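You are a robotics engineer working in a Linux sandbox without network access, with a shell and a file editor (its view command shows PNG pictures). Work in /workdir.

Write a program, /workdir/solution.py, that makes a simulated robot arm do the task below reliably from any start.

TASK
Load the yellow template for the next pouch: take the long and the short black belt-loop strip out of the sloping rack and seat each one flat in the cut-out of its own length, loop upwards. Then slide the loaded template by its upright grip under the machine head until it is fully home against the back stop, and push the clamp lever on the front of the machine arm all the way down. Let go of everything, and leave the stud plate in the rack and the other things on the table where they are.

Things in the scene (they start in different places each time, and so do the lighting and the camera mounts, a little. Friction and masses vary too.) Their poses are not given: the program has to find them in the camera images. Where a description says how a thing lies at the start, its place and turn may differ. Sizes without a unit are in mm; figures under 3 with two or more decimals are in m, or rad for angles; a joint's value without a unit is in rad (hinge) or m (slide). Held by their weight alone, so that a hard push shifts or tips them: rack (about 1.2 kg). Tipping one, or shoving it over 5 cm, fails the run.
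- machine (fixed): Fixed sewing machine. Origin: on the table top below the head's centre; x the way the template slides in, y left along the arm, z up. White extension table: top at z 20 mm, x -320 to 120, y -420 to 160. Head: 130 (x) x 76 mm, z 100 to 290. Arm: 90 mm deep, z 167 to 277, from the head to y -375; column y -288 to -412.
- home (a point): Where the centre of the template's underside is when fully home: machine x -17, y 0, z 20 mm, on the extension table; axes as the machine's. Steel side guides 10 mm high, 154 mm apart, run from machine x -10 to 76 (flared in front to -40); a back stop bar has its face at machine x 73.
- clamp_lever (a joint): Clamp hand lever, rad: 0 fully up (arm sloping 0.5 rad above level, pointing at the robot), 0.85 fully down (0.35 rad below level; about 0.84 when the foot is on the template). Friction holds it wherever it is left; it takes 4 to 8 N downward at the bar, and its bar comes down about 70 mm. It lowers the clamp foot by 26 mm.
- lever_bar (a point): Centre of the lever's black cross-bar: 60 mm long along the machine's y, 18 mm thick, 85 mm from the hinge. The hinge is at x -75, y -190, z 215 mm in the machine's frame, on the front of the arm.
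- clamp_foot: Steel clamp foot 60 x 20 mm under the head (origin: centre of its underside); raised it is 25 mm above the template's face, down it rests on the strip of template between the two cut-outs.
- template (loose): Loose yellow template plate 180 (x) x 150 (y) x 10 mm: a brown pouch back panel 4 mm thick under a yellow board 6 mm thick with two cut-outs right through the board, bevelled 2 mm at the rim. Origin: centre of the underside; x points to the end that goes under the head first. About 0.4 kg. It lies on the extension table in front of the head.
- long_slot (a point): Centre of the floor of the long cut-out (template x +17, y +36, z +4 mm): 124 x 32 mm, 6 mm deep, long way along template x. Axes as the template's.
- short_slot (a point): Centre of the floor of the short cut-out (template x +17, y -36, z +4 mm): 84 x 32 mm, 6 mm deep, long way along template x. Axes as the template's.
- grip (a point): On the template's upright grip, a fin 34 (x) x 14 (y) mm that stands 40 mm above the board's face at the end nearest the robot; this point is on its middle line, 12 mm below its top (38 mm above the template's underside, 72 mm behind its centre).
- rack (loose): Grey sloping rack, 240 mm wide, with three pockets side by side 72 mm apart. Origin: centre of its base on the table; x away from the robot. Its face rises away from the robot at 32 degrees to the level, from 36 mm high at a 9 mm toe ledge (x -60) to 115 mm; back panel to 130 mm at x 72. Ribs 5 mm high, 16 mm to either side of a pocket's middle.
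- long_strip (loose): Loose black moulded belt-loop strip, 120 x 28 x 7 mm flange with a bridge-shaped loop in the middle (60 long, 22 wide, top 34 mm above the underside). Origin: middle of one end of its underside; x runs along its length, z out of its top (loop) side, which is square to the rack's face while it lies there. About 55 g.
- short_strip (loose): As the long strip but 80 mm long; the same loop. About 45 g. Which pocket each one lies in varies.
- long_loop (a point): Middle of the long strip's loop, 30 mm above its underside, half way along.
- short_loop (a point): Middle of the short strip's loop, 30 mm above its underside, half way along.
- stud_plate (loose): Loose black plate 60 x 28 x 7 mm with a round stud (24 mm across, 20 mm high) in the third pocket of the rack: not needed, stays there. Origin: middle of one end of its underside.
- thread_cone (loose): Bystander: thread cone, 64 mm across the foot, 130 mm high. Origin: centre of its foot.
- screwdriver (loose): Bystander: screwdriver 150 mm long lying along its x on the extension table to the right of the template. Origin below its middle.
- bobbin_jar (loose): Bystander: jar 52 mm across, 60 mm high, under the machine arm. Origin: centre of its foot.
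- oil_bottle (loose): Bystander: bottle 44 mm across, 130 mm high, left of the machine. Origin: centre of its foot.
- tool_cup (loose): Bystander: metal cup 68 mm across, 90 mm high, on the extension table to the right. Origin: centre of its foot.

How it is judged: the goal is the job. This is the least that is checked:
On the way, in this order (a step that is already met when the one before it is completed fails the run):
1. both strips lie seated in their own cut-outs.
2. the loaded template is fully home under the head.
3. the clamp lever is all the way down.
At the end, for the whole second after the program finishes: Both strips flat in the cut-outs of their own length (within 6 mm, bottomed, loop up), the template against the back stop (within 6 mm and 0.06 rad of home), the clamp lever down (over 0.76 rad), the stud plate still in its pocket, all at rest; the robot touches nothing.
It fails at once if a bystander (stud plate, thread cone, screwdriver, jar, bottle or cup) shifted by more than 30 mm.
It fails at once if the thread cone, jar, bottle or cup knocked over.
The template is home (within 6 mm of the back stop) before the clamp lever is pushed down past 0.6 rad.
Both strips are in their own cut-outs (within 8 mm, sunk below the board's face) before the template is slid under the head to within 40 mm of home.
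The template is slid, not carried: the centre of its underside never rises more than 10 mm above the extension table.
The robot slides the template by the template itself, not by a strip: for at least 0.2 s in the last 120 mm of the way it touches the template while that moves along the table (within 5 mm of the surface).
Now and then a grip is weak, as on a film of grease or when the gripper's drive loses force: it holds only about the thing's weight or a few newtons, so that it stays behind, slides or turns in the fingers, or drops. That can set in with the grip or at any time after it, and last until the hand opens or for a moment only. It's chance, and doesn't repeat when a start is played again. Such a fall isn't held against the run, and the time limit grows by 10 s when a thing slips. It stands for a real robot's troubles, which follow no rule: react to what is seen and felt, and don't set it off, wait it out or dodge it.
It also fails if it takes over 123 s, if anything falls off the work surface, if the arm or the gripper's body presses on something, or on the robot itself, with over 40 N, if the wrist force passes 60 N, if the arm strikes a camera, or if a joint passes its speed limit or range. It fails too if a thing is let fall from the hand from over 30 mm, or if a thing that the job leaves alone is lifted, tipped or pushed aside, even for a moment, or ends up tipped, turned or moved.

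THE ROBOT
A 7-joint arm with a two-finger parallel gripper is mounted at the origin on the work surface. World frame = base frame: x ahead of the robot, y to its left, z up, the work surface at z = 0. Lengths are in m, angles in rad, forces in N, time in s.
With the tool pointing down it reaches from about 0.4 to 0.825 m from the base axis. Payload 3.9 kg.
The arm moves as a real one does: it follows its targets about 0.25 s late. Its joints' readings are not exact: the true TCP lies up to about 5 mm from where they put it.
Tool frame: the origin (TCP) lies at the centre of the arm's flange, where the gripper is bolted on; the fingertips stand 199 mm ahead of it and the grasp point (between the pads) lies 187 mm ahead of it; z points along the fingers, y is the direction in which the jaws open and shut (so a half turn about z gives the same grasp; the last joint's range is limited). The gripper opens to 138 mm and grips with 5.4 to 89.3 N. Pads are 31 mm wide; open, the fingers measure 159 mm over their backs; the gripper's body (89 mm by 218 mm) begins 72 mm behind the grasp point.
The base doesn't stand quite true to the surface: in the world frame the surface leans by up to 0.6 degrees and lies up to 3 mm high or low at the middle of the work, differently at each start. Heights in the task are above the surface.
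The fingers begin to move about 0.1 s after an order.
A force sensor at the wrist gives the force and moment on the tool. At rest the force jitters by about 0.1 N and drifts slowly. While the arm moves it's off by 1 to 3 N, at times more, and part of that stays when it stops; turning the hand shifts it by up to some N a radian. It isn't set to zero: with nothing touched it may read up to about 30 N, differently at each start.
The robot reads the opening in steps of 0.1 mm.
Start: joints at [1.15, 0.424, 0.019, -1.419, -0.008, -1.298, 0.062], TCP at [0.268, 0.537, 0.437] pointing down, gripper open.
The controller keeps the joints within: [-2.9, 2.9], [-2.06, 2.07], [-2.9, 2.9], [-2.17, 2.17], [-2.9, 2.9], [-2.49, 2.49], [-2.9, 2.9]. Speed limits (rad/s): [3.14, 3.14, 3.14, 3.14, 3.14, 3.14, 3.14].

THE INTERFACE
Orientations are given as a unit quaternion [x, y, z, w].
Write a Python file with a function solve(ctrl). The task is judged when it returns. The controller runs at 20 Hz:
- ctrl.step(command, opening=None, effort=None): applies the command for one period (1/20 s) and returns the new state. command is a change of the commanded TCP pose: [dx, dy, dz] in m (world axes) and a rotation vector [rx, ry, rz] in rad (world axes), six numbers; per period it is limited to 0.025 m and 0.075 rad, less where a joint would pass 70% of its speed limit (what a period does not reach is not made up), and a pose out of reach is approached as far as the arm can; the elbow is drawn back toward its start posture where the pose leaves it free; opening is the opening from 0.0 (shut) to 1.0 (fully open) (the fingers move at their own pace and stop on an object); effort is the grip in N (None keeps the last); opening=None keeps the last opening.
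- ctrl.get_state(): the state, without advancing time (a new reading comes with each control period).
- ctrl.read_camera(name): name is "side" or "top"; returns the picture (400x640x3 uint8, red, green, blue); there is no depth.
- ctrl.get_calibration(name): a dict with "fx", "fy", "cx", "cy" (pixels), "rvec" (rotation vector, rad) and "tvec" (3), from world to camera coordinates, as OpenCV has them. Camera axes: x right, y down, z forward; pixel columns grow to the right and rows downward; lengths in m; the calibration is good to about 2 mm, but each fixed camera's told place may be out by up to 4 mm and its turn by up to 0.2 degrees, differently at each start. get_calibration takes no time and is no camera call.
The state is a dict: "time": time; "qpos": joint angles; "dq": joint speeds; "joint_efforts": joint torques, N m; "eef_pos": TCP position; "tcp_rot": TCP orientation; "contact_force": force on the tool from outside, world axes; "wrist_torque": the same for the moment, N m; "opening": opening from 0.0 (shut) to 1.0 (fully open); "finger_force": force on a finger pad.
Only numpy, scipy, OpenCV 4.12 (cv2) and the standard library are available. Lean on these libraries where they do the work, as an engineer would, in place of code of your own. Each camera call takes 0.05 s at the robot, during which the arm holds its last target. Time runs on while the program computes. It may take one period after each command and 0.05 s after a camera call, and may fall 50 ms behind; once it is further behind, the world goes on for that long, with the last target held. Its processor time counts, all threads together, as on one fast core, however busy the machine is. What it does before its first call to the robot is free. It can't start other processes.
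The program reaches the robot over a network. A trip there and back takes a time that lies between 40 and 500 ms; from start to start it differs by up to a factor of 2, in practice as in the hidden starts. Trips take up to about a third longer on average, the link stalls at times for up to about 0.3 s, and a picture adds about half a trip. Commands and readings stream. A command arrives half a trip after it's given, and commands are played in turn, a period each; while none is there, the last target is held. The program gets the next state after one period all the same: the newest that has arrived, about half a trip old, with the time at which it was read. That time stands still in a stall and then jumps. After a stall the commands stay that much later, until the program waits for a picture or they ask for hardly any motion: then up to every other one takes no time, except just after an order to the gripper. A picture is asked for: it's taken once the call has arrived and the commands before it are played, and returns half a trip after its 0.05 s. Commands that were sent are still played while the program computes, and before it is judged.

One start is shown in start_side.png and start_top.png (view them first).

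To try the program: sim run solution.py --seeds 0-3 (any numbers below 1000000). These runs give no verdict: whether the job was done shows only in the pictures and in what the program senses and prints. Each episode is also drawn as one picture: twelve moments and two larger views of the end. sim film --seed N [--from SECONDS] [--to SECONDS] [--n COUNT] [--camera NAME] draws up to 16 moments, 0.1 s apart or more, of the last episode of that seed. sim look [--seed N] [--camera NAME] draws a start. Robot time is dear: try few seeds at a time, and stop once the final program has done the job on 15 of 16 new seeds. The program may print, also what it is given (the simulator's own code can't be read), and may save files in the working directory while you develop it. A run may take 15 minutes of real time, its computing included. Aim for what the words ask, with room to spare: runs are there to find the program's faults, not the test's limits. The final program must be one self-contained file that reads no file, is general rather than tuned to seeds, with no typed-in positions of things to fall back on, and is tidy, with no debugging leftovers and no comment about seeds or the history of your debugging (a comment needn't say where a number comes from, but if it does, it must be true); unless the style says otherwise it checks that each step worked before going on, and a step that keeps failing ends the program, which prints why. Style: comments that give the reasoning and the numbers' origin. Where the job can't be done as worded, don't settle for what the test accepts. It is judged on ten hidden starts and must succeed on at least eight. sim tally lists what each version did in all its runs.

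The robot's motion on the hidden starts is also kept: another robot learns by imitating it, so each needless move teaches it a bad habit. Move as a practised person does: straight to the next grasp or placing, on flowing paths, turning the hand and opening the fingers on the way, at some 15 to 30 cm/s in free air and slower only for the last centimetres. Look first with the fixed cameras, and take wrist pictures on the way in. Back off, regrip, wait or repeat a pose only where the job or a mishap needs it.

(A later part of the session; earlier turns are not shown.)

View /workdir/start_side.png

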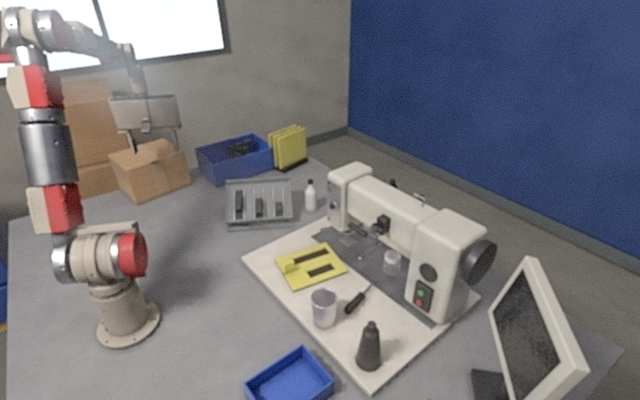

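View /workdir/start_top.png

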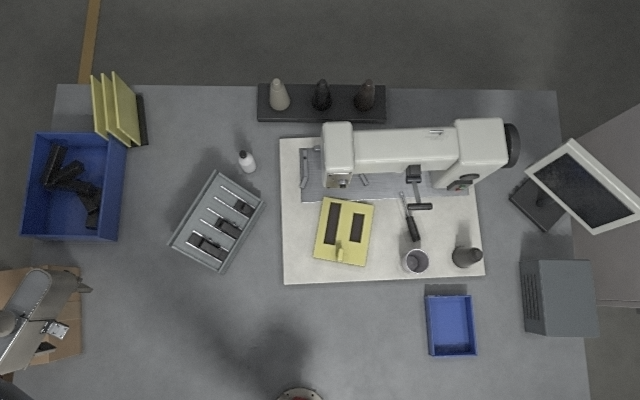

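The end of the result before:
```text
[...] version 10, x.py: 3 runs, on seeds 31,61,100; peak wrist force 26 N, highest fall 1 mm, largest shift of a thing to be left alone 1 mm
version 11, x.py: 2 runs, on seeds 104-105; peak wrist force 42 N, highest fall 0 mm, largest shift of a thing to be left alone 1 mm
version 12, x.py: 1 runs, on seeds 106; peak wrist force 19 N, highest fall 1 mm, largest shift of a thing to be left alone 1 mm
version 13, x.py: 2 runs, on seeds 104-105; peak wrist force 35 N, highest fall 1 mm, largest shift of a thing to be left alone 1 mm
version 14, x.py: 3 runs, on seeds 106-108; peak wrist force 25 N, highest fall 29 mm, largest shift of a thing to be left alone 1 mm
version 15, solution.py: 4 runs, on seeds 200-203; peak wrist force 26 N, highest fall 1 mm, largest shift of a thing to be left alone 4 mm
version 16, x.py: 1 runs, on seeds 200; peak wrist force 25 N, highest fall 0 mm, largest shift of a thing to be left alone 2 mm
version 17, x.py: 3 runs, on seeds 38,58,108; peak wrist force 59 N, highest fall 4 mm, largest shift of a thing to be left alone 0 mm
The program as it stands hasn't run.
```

```bash
cd /workdir && sed -n 336,620p solution.py
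```

```bash
cd /workdir && sed -n 621,890p solution.py
```

```text
    model = Edges(apply(RACK_FACE, np.vstack([ribs.points, ends.points])),
                  np.vstack([ribs.along, ends.along]) @ RACK_FACE[:3, :3].T)
    rack = rack @ at(slides[slide] * np.cos(RACK_SLOPE))
    rack, agreement = fit_edges(view, view.light, rack, model, 0.02, (2, 1.5))
    if agreement < 0.4:
        raise Failure("the rack was not found")
    return rack, pockets


def find_bottle(view, machine, rack):
    """The oil bottle, by its dark cap, left of the machine and clear of the rack; None if it is not seen."""
    spots = apply(machine, grid(range(-200, 141, 3), range(185, 420, 3), 0))
    in_rack = np.abs(apply(np.linalg.inv(rack), spots) / MM - (5, 0, 0))
    spots = spots[(in_rack[:, 0] > 115) | (in_rack[:, 1] > 150)]
    towards = view.eye - spots.mean(axis=0)

    def ring(radius, z, degrees):
        angles = np.radians(degrees) + np.arctan2(towards[1], towards[0])
        points = np.c_[radius * np.cos(angles), radius * np.sin(angles), np.full(len(angles), z)] * MM
        return sample(view.light, view.project(spots[:, None] + points))

    cap = np.median(ring(5, 128, range(0, 360, 72)), axis=1)
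    around = ring(18, 128, range(0, 360, 36)) - cap[:, None]
    shoulder = ring(16, 98, (-50, 0, 50)).mean(axis=1) - cap
    beside = np.maximum(ring(34, 90, (70, 100)).mean(axis=1), ring(34, 90, (-70, -100)).mean(axis=1)) - cap
    # Lit from the front, the shoulder outshines the table. The weakest of three contrasts counts,
    # since shadows and edges match one or two of them.
    lit = np.min([np.sort(around)[:, 3], shoulder / 2, shoulder - beside + 0.2], axis=0)
    # Lit from behind it does not, but then the cap is a lone dark spot on a plain ground.
    backlit = around.min(axis=1) - 0.5 * ring(34, 110, range(90, 271, 30)).std(axis=1)
    score = np.maximum(lit, backlit)
    return pose(spots[score.argmax()]) if score.max() > 0.16 else None


def sighting_error(view, seen, expected, point):
    """Level vector from where a frame's point (mm) is seen to where the arm's readings put it."""
    point = np.multiply(point, MM)
    return apply(expected, point) - view.on_level(view.project(apply(seen, point)), apply(expected, point)[2])


def plate_error(view, hand):
    """Sighting error of the blue-grey inset in the gripper's cream top, or None.

    The inset is 210 x 48 mm and 185 mm above the grasp point, as measured in pictures of the hand.
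    """
    arc = np.radians(np.arange(0, 91, 22.5))
    corner = np.c_[3 + 21 * np.cos(arc), 84 + 21 * np.sin(arc)]
    end = [(24, 45), *corner, *(corner[::-1] * (-1, 1)), (-24, 45)]     # the wrist hides the middle
    model = edges([((s * a[0], s * a[1], 185), (s * b[0], s * b[1], 185))
                   for s in (1, -1) for a, b in zip(end, end[1:])], 4)
    # Clipped, or the red wrist would drown the faint difference between inset and rim.
    inset = np.median(view.read(view.bluish, hand, grid((-8, 0, 8), (-90, -80, -70, 70, 80, 90), 185)))
    image = np.clip(view.bluish, inset - 0.12, inset + 0.05).astype(np.float32)
    seen, _ = search(view, [hand], 6, (image, *flanks(model, 4)))
    seen, agreement = fit_edges(view, image, seen, model, 0.005, (2, 1.5), turn=False)
    return sighting_error(view, seen, hand, (0, 0, 185)) if agreement > 0.25 else None


def nose_error(view, expected, strip):
    """Sighting error of a held strip, by its front 20 mm, dark on a light ground; or None."""
    tip = strip.length / 2
    nose = [((tip, 11, 0), (tip, -11, 0))]
    sides = [((tip - 3, -14, 3.5), (tip - 20, -14, 3.5)), ((tip - 20, 14, 3.5), (tip - 3, 14, 3.5))]
    # The nose has a vote of its own, since the sides match anywhere along the strip.
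    seen, _ = search(view, [expected], 6, *[(view.grey, *flanks(edges(part, 2.5), 4)) for part in (nose, sides)])
    seen, agreement = fit_edges(view, view.grey, seen, edges(nose + sides, 2.5), 8, (2, 1.5), turn=False)
    return sighting_error(view, seen, expected, (tip, 0, 0)) if agreement > 0.7 else None


def overhangs(view, template, strip):
    """How far (mm) the dark reaches past a cut-out's right, front, left and rear side; nan if hidden."""
    result = []
    for side in rectangle(17, strip.slot_y, strip.length + 4, 32, 8, hole=True):
        model = edges([side], 3)
        # By ratio, the step to black is far greater than the step at the loop's shadow.
        hits, _, found = find_edges(view, view.light, template, model, 4, 0.1)
        points = np.array([view.on_level(hit, template[2, 3] + 8 * MM) for hit in hits])
        beyond = (apply(np.linalg.inv(template), points) - model.points) @ np.cross(UP, model.along[0])
        found &= sample(view.yellowish, view.project(apply(template, flanks(model, 8)[0]))) > 0.3
        result.append(np.median(beyond[found]) / MM if found.mean() > 0.3 else np.nan)
    return np.array(result)


def lies_within(view, template, strip):
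    """Nothing sticks out of the cut-out; the hand may hide its rear.

    Opposite sides are added, which cancels an error in the template's place. The bevel's
    shade makes that up to 2.6 mm for a seated strip; one on the rim adds 2 mm or more.
    """
    right, front, left, rear = overhangs(view, template, strip)
    return abs(right + left) < 3.3 and abs(front + (1 if np.isnan(rear) else rear)) < 3.5


def brownness(view, template, strip):
    """The bare floor of a cut-out is brown; a strip in it is black."""
    middle = grid(range(-25, 26, 5), (-3, 0, 3), 0)
    return -view.read(view.bluish, template @ slot_of(strip), middle).mean()


def unchanged(view, before, lying, strip):
    """Whether the place where a strip lay still looks as it did."""
    patch = grid(np.arange(-strip.length / 2, strip.length / 2 + 15, 3), range(-21, 22, 3), 7)
    then = before.read(before.light, lying, patch)
    return max(np.corrcoef(then, view.read(view.light, lying @ at(x, y), patch))[0, 1]
               for x in (-3, 0, 3) for y in (-4, -2, 0, 2, 4)) > 0.8


def find_fallen(view, before, surfaces, taken, strip, toppled):
    """Look for a strip in what has turned dark since the first picture: (frame or None, on its side).

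    surfaces: (frame, x range, y range) of what it may lie on, topmost first.
    taken: frames of cut-outs that hold the other strip. toppled: it is known not to be upright.
    For a strip on its side, the frame's z is still up and its y points from flange to loop.
    """
    dark = np.clip(cv2.morphologyEx(view.light, cv2.MORPH_BLACKHAT, np.ones((23, 23), np.uint8)) / 0.45, 0, 1)
    for slot in taken:
        corners = view.project(apply(slot, grid((-66, 66), (-22, 22), 6)[[0, 1, 3, 2]]))
        cv2.fillConvexPoly(dark, np.rint(corners).astype(np.int32), 0)
    # A share of the whole step down to black, and squared, so that the loop's shadow counts for little.
    to_black = np.maximum(before.light - np.percentile(before.light, 2), 0.5)
    darkened = cv2.GaussianBlur(before.light - view.light, (0, 0), 0.7)
    fresh = np.minimum(dark, np.clip(darkened / (0.8 * to_black), 0, 1) ** 2).astype(np.float32)
    half = strip.length / 2
    along, loop = np.arange(3 - half, half, 4), range(-26, 27, 4)
    shapes = {      # on its side -> points on the strip, points around it
        False: (grid(along, (-10, -5, 0, 5, 10), 10),
                flanks(edges(rectangle(0, 0, strip.length, 28, 10, hole=True), 4), 7)[0]),
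        True: (np.vstack([grid(along, (3,), 18), grid(loop, (30,), 16), grid((-26, 26), range(9, 27, 4), 16)]),
               np.vstack([grid(along, (-8,), 14), grid(loop, (42,), 12), grid(range(-14, 15, 3), (17,), 12),
                          grid((-42, 42), range(17, 36, 4), 12), grid((-half - 7, half + 7), (0, 3, 6), 14)]))}

    def resting_at(pixel):
        for frame, xs, ys in surfaces:
            x, y, _ = apply(np.linalg.inv(frame), view.on_plane(pixel, frame[:3, 3], frame[:3, 2])) / MM
            if xs[0] < x < xs[1] and ys[0] < y < ys[1]:
                return frame @ at(x, y)
        return None

    count, _, stats, centres = cv2.connectedComponentsWithStats((fresh > 0.45).astype(np.uint8))
    largest = [i for i in np.argsort(-stats[:, cv2.CC_STAT_AREA]) if i > 0 and stats[i, cv2.CC_STAT_AREA] > 25]
    places = [place for place in map(resting_at, centres[largest]) if place is not None][:4]
    found, best = (None, False), 0.3
    for on_side in {True, toppled}:
        shape = shapes[on_side]
        # Over a cut-out the strip darkens nothing, so plain darkness counts a little as well.
        cues = (fresh, *shape), (0.2 * dark, *shape)
        turns = np.arange(-np.pi, np.pi, 0.04) if on_side else np.arange(-1.2, np.pi - 1.2, 0.04)
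        rough, _ = search(view, [place @ at(yaw=turn) for place in places for turn in turns[::3]], 16, *cues)
        place = None if rough is None else resting_at(view.project(rough[:3, 3]))
        if place is not None:
            frame, score = search(view, [place @ at(yaw=turn) for turn in turns], 3, *cues)
            if score > best:
                found, best = (frame, on_side), score
    return found


# ----------------------------------------------------------------- paths and room

GRASP_TO_FLANGE = 187 * MM
FAST, BRISK, CAREFUL, GENTLE, SLOW = 0.32, 0.22, 0.13, 0.11, 0.055     # peak speeds, m/s
# rad/s and m/s^2. The controller allows 1.5 rad/s, but the last joint turns a third faster than
# the hand and overshoots when the link stalls.
TURN_SPEED, ACCELERATION = 1.15, 1.2
# The elbow's limit keeps the wrist away from the shoulder, and so limits how far the hand can
# lean toward the robot. All three are from the arm's joint and TCP readings.
SHOULDER = 0.234 * UP
WRIST = (GRASP_TO_FLANGE + 0.144) * UP      # in the hand's frame
LEAST_STRETCH = 0.42


def coordinates(frame):
    return np.r_[frame[:3, 3], Rotation.from_matrix(frame[:3, :3]).as_euler("ZYX")]


def rows_of(frames):
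    return np.array([coordinates(frame) for frame in frames])


def path(start, legs):
    """Hand coordinates, one row a period, along legs of (frame, peak speed).

    Each leg is a minimum-jerk stroke (peak speed 1.875 d/t, peak acceleration 5.8 d/t^2) that
    begins before the one before it has ended, so the hand rounds the corners without stopping.
    """
    here, end, last, strokes = coordinates(start), 0.0, 0.0, []
    for frame, speed in legs:
        change = coordinates(frame) - here
        distance = np.linalg.norm(change[:3])
        duration = max(1.875 * distance / speed, np.sqrt(5.8 * distance / ACCELERATION),
                       1.875 * np.linalg.norm(change[3:]) / TURN_SPEED, 2 * PERIOD)
        begin = end - min(0.55 * duration, 0.85 * last)
        strokes.append((begin, duration, change))
        here, end, last = here + change, begin + duration, duration
    times = np.arange(PERIOD, end + PERIOD, PERIOD)
    rows = np.tile(coordinates(start), (len(times), 1))
    for begin, duration, change in strokes:
        u = np.clip((times - begin) / duration, 0, 1)
        rows += np.outer(u ** 3 * (10 - 15 * u + 6 * u ** 2), change)
    # Between two poses within reach the wrist may come too near the shoulder: bow the path outward.
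    stretch = rows[:, :3] + Rotation.from_euler("ZYX", rows[:, 3:]).apply(WRIST) - SHOULDER
    length = np.linalg.norm(stretch, axis=1, keepdims=True)
    rows[:, :3] += np.maximum(LEAST_STRETCH - length, 0) * stretch / length
    return rows


def within_reach(hand):
    return np.linalg.norm(apply(hand, WRIST) - SHOULDER) > LEAST_STRETCH + 8 * MM


def most_lean(frame, limit):
    """The greatest lean, up to limit, that the arm can give the hand at this frame."""
    leans = np.arange(limit, -16 * DEG, -DEG)
    return next((lean for lean in leans if within_reach(frame @ at(lean=lean))), leans[-1])


# The hand as boxes with rounded upright edges: centre, half size, radius (mm). The task's
# 89 mm body is, in the pictures, 56 mm thick with a small housing on its -x side.
HAND_BOXES = [((0, 0, 130), (28, 109, 58), 18), ((-44, 0, 95), (19, 18, 23), 0),    # body, housing
              ((0, 0, 30), (16, 38, 42), 0), ((0, 0, 240), (24, 24, 55), 24),       # fingers, shaft
              ((0, 0, 335), (46, 85, 48), 0)]                                       # wrist


def clearance(rows, obstacles, load=None):
    """Least distance (mm) from obstacle spheres (x, y, z, radius) to the hand and its load along a path."""
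    rotations = Rotation.from_euler("ZYX", rows[:, 3:]).as_matrix()
    local = (obstacles[:, :3] - rows[:, None, :3]) @ rotations
    parts = [(local, box) for box in HAND_BOXES]
    if load is not None:
        strip, grasp = load
        parts.append((apply(grasp, local), ((0, 0, 3.5), (strip.length / 2, 14, 3.5), 0)))
    least = np.inf
    for points, (centre, half, radius) in parts:
        outside = np.maximum(np.abs(points / MM - centre) - half + (radius, radius, 0), 0)
        sideways = np.maximum(np.linalg.norm(outside[..., :2], axis=-1) - radius, 0)
        least = min(least, (np.hypot(sideways, outside[..., 2]) - obstacles[:, 3] / MM).min())
    return least


def spheres(frame, balls):
    balls = np.array(balls, float) * MM
    return np.c_[apply(frame, balls[:, :3]), balls[:, 3]]


def machine_spheres(machine):
    """Lever bar and rod, the head's front, and its knob (which ends at x -88 in the pictures)."""
    bar = lever_bar(0)
    return spheres(machine, [(*(bar + (0, y, 0)), 10) for y in range(-24, 25, 8)]
                   + [(*(bar + share * ((-75, -190, 215) - bar)), 6) for share in np.linspace(0.2, 1, 5)]
                   + [(-58, y, z, 10) for y in range(-30, 31, 15) for z in range(108, 290, 16)]
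                   + [(-76, -12, 175, 14)])


def clutter_spheres(machine, rack, template):
    """What a hand low over the table may meet: rack and parts, white table, fin and loops."""
    across = range(-108, 109, 27)
    return np.vstack([spheres(rack @ RACK_FACE, [(x, y, 12, 15) for x in range(15, 150, 26) for y in across]),
                      spheres(rack, [(-55, y, z, 14) for y in across for z in (12, 32)]),
                      spheres(machine, [(x, y, 5, 15) for x in range(-305, 0, 28) for y in range(145, -60, -28)]),
                      spheres(template, [(-72, 0, 33, 18)] + [(x, y, 24, 14) for x in (0, 34) for y in (-36, 36)])])


def first_with_room(options, room, wanted):
    """The first option that has the wanted room, or else the roomiest."""
    rated = []
    for option in options:
        rated.append((room(option), option))
        if rated[-1][0] >= wanted:
            break
    return max(rated, key=lambda pair: pair[0])[1]


# ------------------------------------------------------------------------ the arm

# The controller's target begins at the task's start pose (yaw from the given joint angles);
# the first readings lie a few mm off it.
START = at(268, 537, 437.5 - 187, yaw=1.1075)


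class Arm:
    """Streams hand poses. Frames are as the camera sees them; bias turns them into the arm's."""

    def __init__(self, ctrl):
        self.ctrl = ctrl
        self.state = ctrl.get_state()
        self.command = START
```

```text
        self.bias = np.zeros(3)
        self.order = (None, None)
        self.history = deque([self.state], maxlen=8)

    @property
    def target(self):
        return shifted(self.command, -self.bias)

    @property
    def hand(self):
        tool = pose(self.state["eef_pos"] - self.bias)
        tool[:3, :3] = Rotation.from_quat(self.state["tcp_rot"]).as_matrix() @ np.diag([1, -1, -1])
        return tool @ pose((0, 0, -GRASP_TO_FLANGE))

    @property
    def width(self):
        return self.state["opening"] * FULLY_OPEN

    def mean_force(self):
        """The sensor has no zero of its own, so the readings of the last 0.4 s serve as one."""
        return np.median([state["contact_force"] for state in self.history], axis=0)

    def fingers(self, width, effort=None):
        """Order an opening (mm) with the next step."""
        self.order = (width / FULLY_OPEN, effort)

    def step(self, frame):
        command, flange = shifted(frame, self.bias), (0, 0, GRASP_TO_FLANGE)
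        turn = Rotation.from_matrix(command[:3, :3] @ self.command[:3, :3].T).as_rotvec()
        self.state = self.ctrl.step(np.r_[apply(command, flange) - apply(self.command, flange), turn], *self.order)
        self.command, self.order = command, (None, None)
        self.history.append(self.state)

    def wait(self, seconds):
        for _ in range(round(seconds / PERIOD)):
            self.step(self.target)

    def follow(self, rows, stop=lambda: False):
        """True if the path was run to its end, False if stop() cut it short."""
        for row in rows:
            self.step(pose(row[:3], *row[3:]))
            if stop():
                return False
        return True

    def move(self, legs, stop=lambda: False):
        return self.follow(path(self.target, legs), stop)

    def feel(self, rows, direction, speed, distance, force, stop=lambda: False):
        """Run a path that flows into a creep of up to distance (mm); True if it met this force.

        A force is felt about 0.5 s after the command that caused it and the arm is stiff
        (about 7 N/mm), so only a creep of about 1 cm/s keeps the overshoot light.
        Before the creep it takes 12 N more: the lever resists with up to 8, and the sensor is off by 3.
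        """
        blend, late = 4, 10     # periods: of creep within the path, and of waiting for the last readings
        creep = np.r_[np.arange(0, distance * MM, speed * PERIOD), np.full(late, distance * MM)]
        end = rows[-1, :3]
        rows = np.vstack([rows, np.tile(rows[-1], (len(creep) - blend, 1))])
        rows[-len(creep):, :3] += np.outer(creep, direction)
        zero, creeping = self.mean_force(), False
        for row in rows:
            self.step(pose(row[:3], *row[3:]))
            if not creeping and (self.hand[:3, 3] - end) @ direction > -6 * MM:
                zero, creeping = self.mean_force(), True    # what resisted on the way does not count
            if (zero - self.state["contact_force"]) @ direction > (force if creeping else force + 12):
                return True
            if stop():
                break
        return False

    def picture(self):
        view = View(self.ctrl.read_camera("top"), self.ctrl.get_calibration("top"))
        self.state = self.ctrl.get_state()
        return view

    def settle(self):
        """After a fast move the arm lags, then sways by several mm for up to a second."""
        for _ in range(40):
            off = np.linalg.norm((self.hand - self.target)[:3, 3])
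            earlier = self.history[-2]
            moved = np.linalg.norm(self.state["eef_pos"] - earlier["eef_pos"])
            if off < 2.5 * MM and moved < 0.015 * (self.state["time"] - earlier["time"]):   # under 15 mm/s
                return
            self.wait(PERIOD)
        # It is not coming: the controller has dropped a part of a command that it could not reach.
        self.command = shifted(self.hand, self.bias)

    def look(self):
        """A picture of the hand. No reading comes at that very moment, so it has to be at rest."""
        self.settle()
        return self.picture()


# ------------------------------------------------------------------------ the job

GRASP_HEIGHT = 32       # mm: on the loop's bar, with the fingertips 13 mm above the flange
LIGHT_GRIP = 8          # N: ample for a strip, yet things can swivel and slip in the pads, which limits forces
FIRM_GRIP = 13          # N: enough to turn the template by its fin
OPEN = 52               # mm: 15 mm of play on either side of a loop, clear of the next one
FIN = at(-73, 0, 40)    # grasp point on the template's fin
# A strip goes in heel first. As it then swivels flat in the pads, the heel slides about 8 mm back,
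# or as far as the cut-out's end. That widens the lengthwise play from 2 to 5 mm either way.
ENTRY_PITCH = 12 * DEG
# On its side a strip lies about 96 degrees from upright; let go at less than 45 it falls on its flange.
TURN_OVER = 70 * DEG


class Job:
    def __init__(self, ctrl):
        self.arm = Arm(ctrl)
        view = self.first_view = self.arm.picture()
        self.template = find_template(view)
        self.machine = find_machine(view, self.template)
        self.rack, pockets = find_rack(view, self.machine)
        self.tall_things = machine_spheres(self.machine)
        bottle = find_bottle(view, self.machine, self.rack)
        if bottle is not None:
            cap_and_body = spheres(bottle, [(0, 0, 119, 14), (0, 0, 85, 24), (0, 0, 55, 24)])
            self.tall_things = np.vstack([self.tall_things, cap_and_body])
        self.obstacles = self.tall_things
        self.pockets = {strip: self.rack @ RACK_FACE @ at(strip.length / 2, pockets[strip.length])
                        for strip in (LONG, SHORT)}
        self.bare = {strip: brownness(view, self.template, strip) for strip in (LONG, SHORT)}
        self.to_load = dict(self.pockets)   # the strips that are not in the template, and where they lie
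        self.on_side = set()                # those of them that have fallen on their side
        self.sliding = False                # once it is, the head may hide the strips
        self.rack_bias = None               # the arm's corrections as measured at the rack
        self.template_biases = []           # and at the template
        self.leave = []                     # legs that take the hand clear of where it last worked

    # ---- planning

    def room(self, legs, load=None):
        return clearance(path(self.arm.target, legs)[::2], self.obstacles, load)

    def way_to(self, arrive, load=None):
        """Join the way out to these legs, going no higher than it takes to pass the obstacles."""
        leave, self.leave = self.leave, []
        first, (last, speed) = leave[-1][0] if leave else self.arm.target, arrive[0]

        def over(rise):
            top = max(first[2, 3], last[2, 3]) / MM + rise
            return (leave[:-1] + [(raised(first, top - first[2, 3] / MM), FAST),
                                  (raised(last, top - last[2, 3] / MM), speed)] + arrive)

        # 15 mm covers the arm's lag and sway; a path cannot have more room than its fixed poses have.
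        ends = clearance(rows_of([self.arm.target] + [frame for frame, _ in leave + arrive]), self.obstacles, load)
        return first_with_room([leave + arrive] + [over(rise) for rise in (20, 45, 70, 100)],
                               lambda legs: self.room(legs, load), min(15, ends - 3))

    def seating_leans(self, strip):
        """Leans that the hand can take at a cut-out. More than 14 degrees would bring its body down to the cup."""
        slot = self.template @ slot_of(strip) @ at(z=GRASP_HEIGHT)
        return np.arange(most_lean(slot, 14 * DEG), -14.1 * DEG, -2 * DEG)

    def grasp_for(self, strip):
        """The hand in the strip's frame, leaning so that the strip will enter at ENTRY_PITCH if it can."""
        lying, slot = self.to_load[strip], self.template @ slot_of(strip) @ at(z=GRASP_HEIGHT)

        def room(hand):
            poses = [raised(hand, lift) for lift in (0, 25, 50)]
            return clearance(rows_of(poses), self.obstacles) if all(map(within_reach, poses)) else -np.inf

        # The greatest lean at the cut-out is the nearest to the viewpoint's, so the sighting holds best.
        at_slot = first_with_room(self.seating_leans(strip), lambda lean: room(slot @ at(lean=lean)), 9)
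        wanted = min(at_slot - ENTRY_PITCH, 0)
        leans = sorted(np.radians(range(-26, 13, 2)), key=lambda lean: abs(lean - wanted))
        grasp = first_with_room([at(z=GRASP_HEIGHT, lean=lean) for lean in leans],
                                lambda grasp: room(lying @ grasp), 10)
        if room(lying @ grasp) < 0:
            raise Failure(f"the {strip.name} lies where the hand cannot get at it")
        return grasp

    def viewpoint(self, strip, grasp):
        """Hand pose on the way in at which the camera sees the strip's nose against a light ground.

        That is above the template's left edge, with the nose short of the grey steel bed
        (machine x -85), and with the hand leaning back out of the camera's line of sight.
        """
        x = min(17, -112 - strip.length / 2 - relative(self.machine, self.template @ at(0, 87))[0])
        ground = 10 if strip is LONG else 38    # the short strip goes on over the other's loop
        place = self.template @ at(x, 87, ground + 12 + GRASP_HEIGHT)
        lean = most_lean(raised(place, 15), 20 * DEG)
        return raised(place, strip.length / 2 * abs(np.sin(lean - lean_of(grasp)))) @ at(lean=lean)

    def entry(self, strip, grasp):
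        """Legs from the viewpoint to just above the cut-out, and the room (mm) they leave to head and lever."""
        slot = self.template @ slot_of(strip) @ at(z=GRASP_HEIGHT)

        def plan(lean):
            pitch = lean - lean_of(grasp)
            # The low end is aimed inside its place by half of its slide, less the 1.5 mm that the
            # arm gives before it slides at all. That leaves the same play at both ends.
            slide = GRASP_HEIGHT * abs(np.sin(pitch)) + strip.length / 2 * (1 - np.cos(pitch))
            inside = max(slide - 1.5, 0) / 2
            seat = slot @ at(np.sign(pitch) * (inside - slide), lean=lean)
            low = strip.length / 2 * abs(np.sin(pitch))
            legs = [(raised(seat, low + 20), CAREFUL), (raised(seat, low + 10), SLOW)]
            if strip is SHORT:      # over the other strip's loop
                legs.insert(0, (raised(seat @ at(0, 25), low + 44), BRISK))
            rows = np.vstack([path(self.viewpoint(strip, grasp), legs), rows_of([seat])])
            return legs, clearance(rows, self.obstacles, (strip, grasp))

        # Within 4 degrees of the wanted pitch: much steeper, friction jams the heel before it slides.
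        leans = sorted(self.seating_leans(strip), key=lambda lean: abs(lean - lean_of(grasp) - ENTRY_PITCH))
        return first_with_room(map(plan, leans[:5]), lambda option: option[1], 9)

    def cramped(self, strip, grasp):
        """Far to the right, the short cut-out is under the lever's bar. The arm sways by up to 5 mm."""
        return self.entry(strip, grasp)[1] < 7

    def on_lever(self, angle, height):
        """Shut fingertips at a height above the bar, midway along its 10 mm of travel in x.

        The lean keeps their front edge off the lever's rod, which slopes up when it is down.
        """
        return self.machine @ at(-155, -190, lever_bar(angle)[2] + 9 + 12 + height, lean=10 * DEG)

    def beside_lever(self):
        """High enough for the gripper's body to pass over the raised lever, and back from the head."""
        return self.machine @ at(-170, -25, 295, lean=10 * DEG)

    def bias_near(self, place):
        """The correction that was measured nearest to a place: at the template or at the rack."""
        if self.template_biases and relative(self.machine, place)[1] < 160:     # on the white table
            return np.median(self.template_biases, axis=0)
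        return self.rack_bias

    def use_bias(self, bias):
        """Change the arm's correction without changing the way out."""
        self.leave = [(shifted(frame, self.arm.bias - bias), speed) for frame, speed in self.leave]
        self.arm.bias = bias

    # ---- checks and fingers

    def find_template_again(self, view):
        """Where it is expected, or else anywhere on its way to the machine."""
        for where in ((self.template, 5, 0.08), (self.machine @ at(-120, 0, 20), 45, 0.5)):
            found = track_template(view, *where)
            if found is not None:
                self.template = found
                return
        raise Failure("the template was lost from view")

    def in_slot(self, view, strip):
        """In pictures, a strip took 0.03 to 0.08 off the floor's brownness, and shadows less than 0.01."""
        return self.bare[strip] - brownness(view, self.template, strip) > 0.02

    def seated(self, view, strip):
        return self.in_slot(view, strip) and lies_within(view, self.template, strip)

    def loaded_well(self):
        """Look at the template, which may have been nudged, and at the strips put into it so far."""
        view = self.arm.picture()
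        self.find_template_again(view)
        return all(self.seated(view, strip) for strip in (LONG, SHORT) if strip not in self.to_load)

    def dropped(self):
        return self.arm.width < LOOP_WIDTH - 4

    def grip(self, width, effort):
        """Shut the fingers once the arm has stopped swaying; True if they stop at this width (mm)."""
        arm = self.arm
        arm.settle()
        arm.fingers(0, effort)
        for _ in range(30):
            arm.wait(PERIOD)
            if arm.width < width + 1.5:
                break
```

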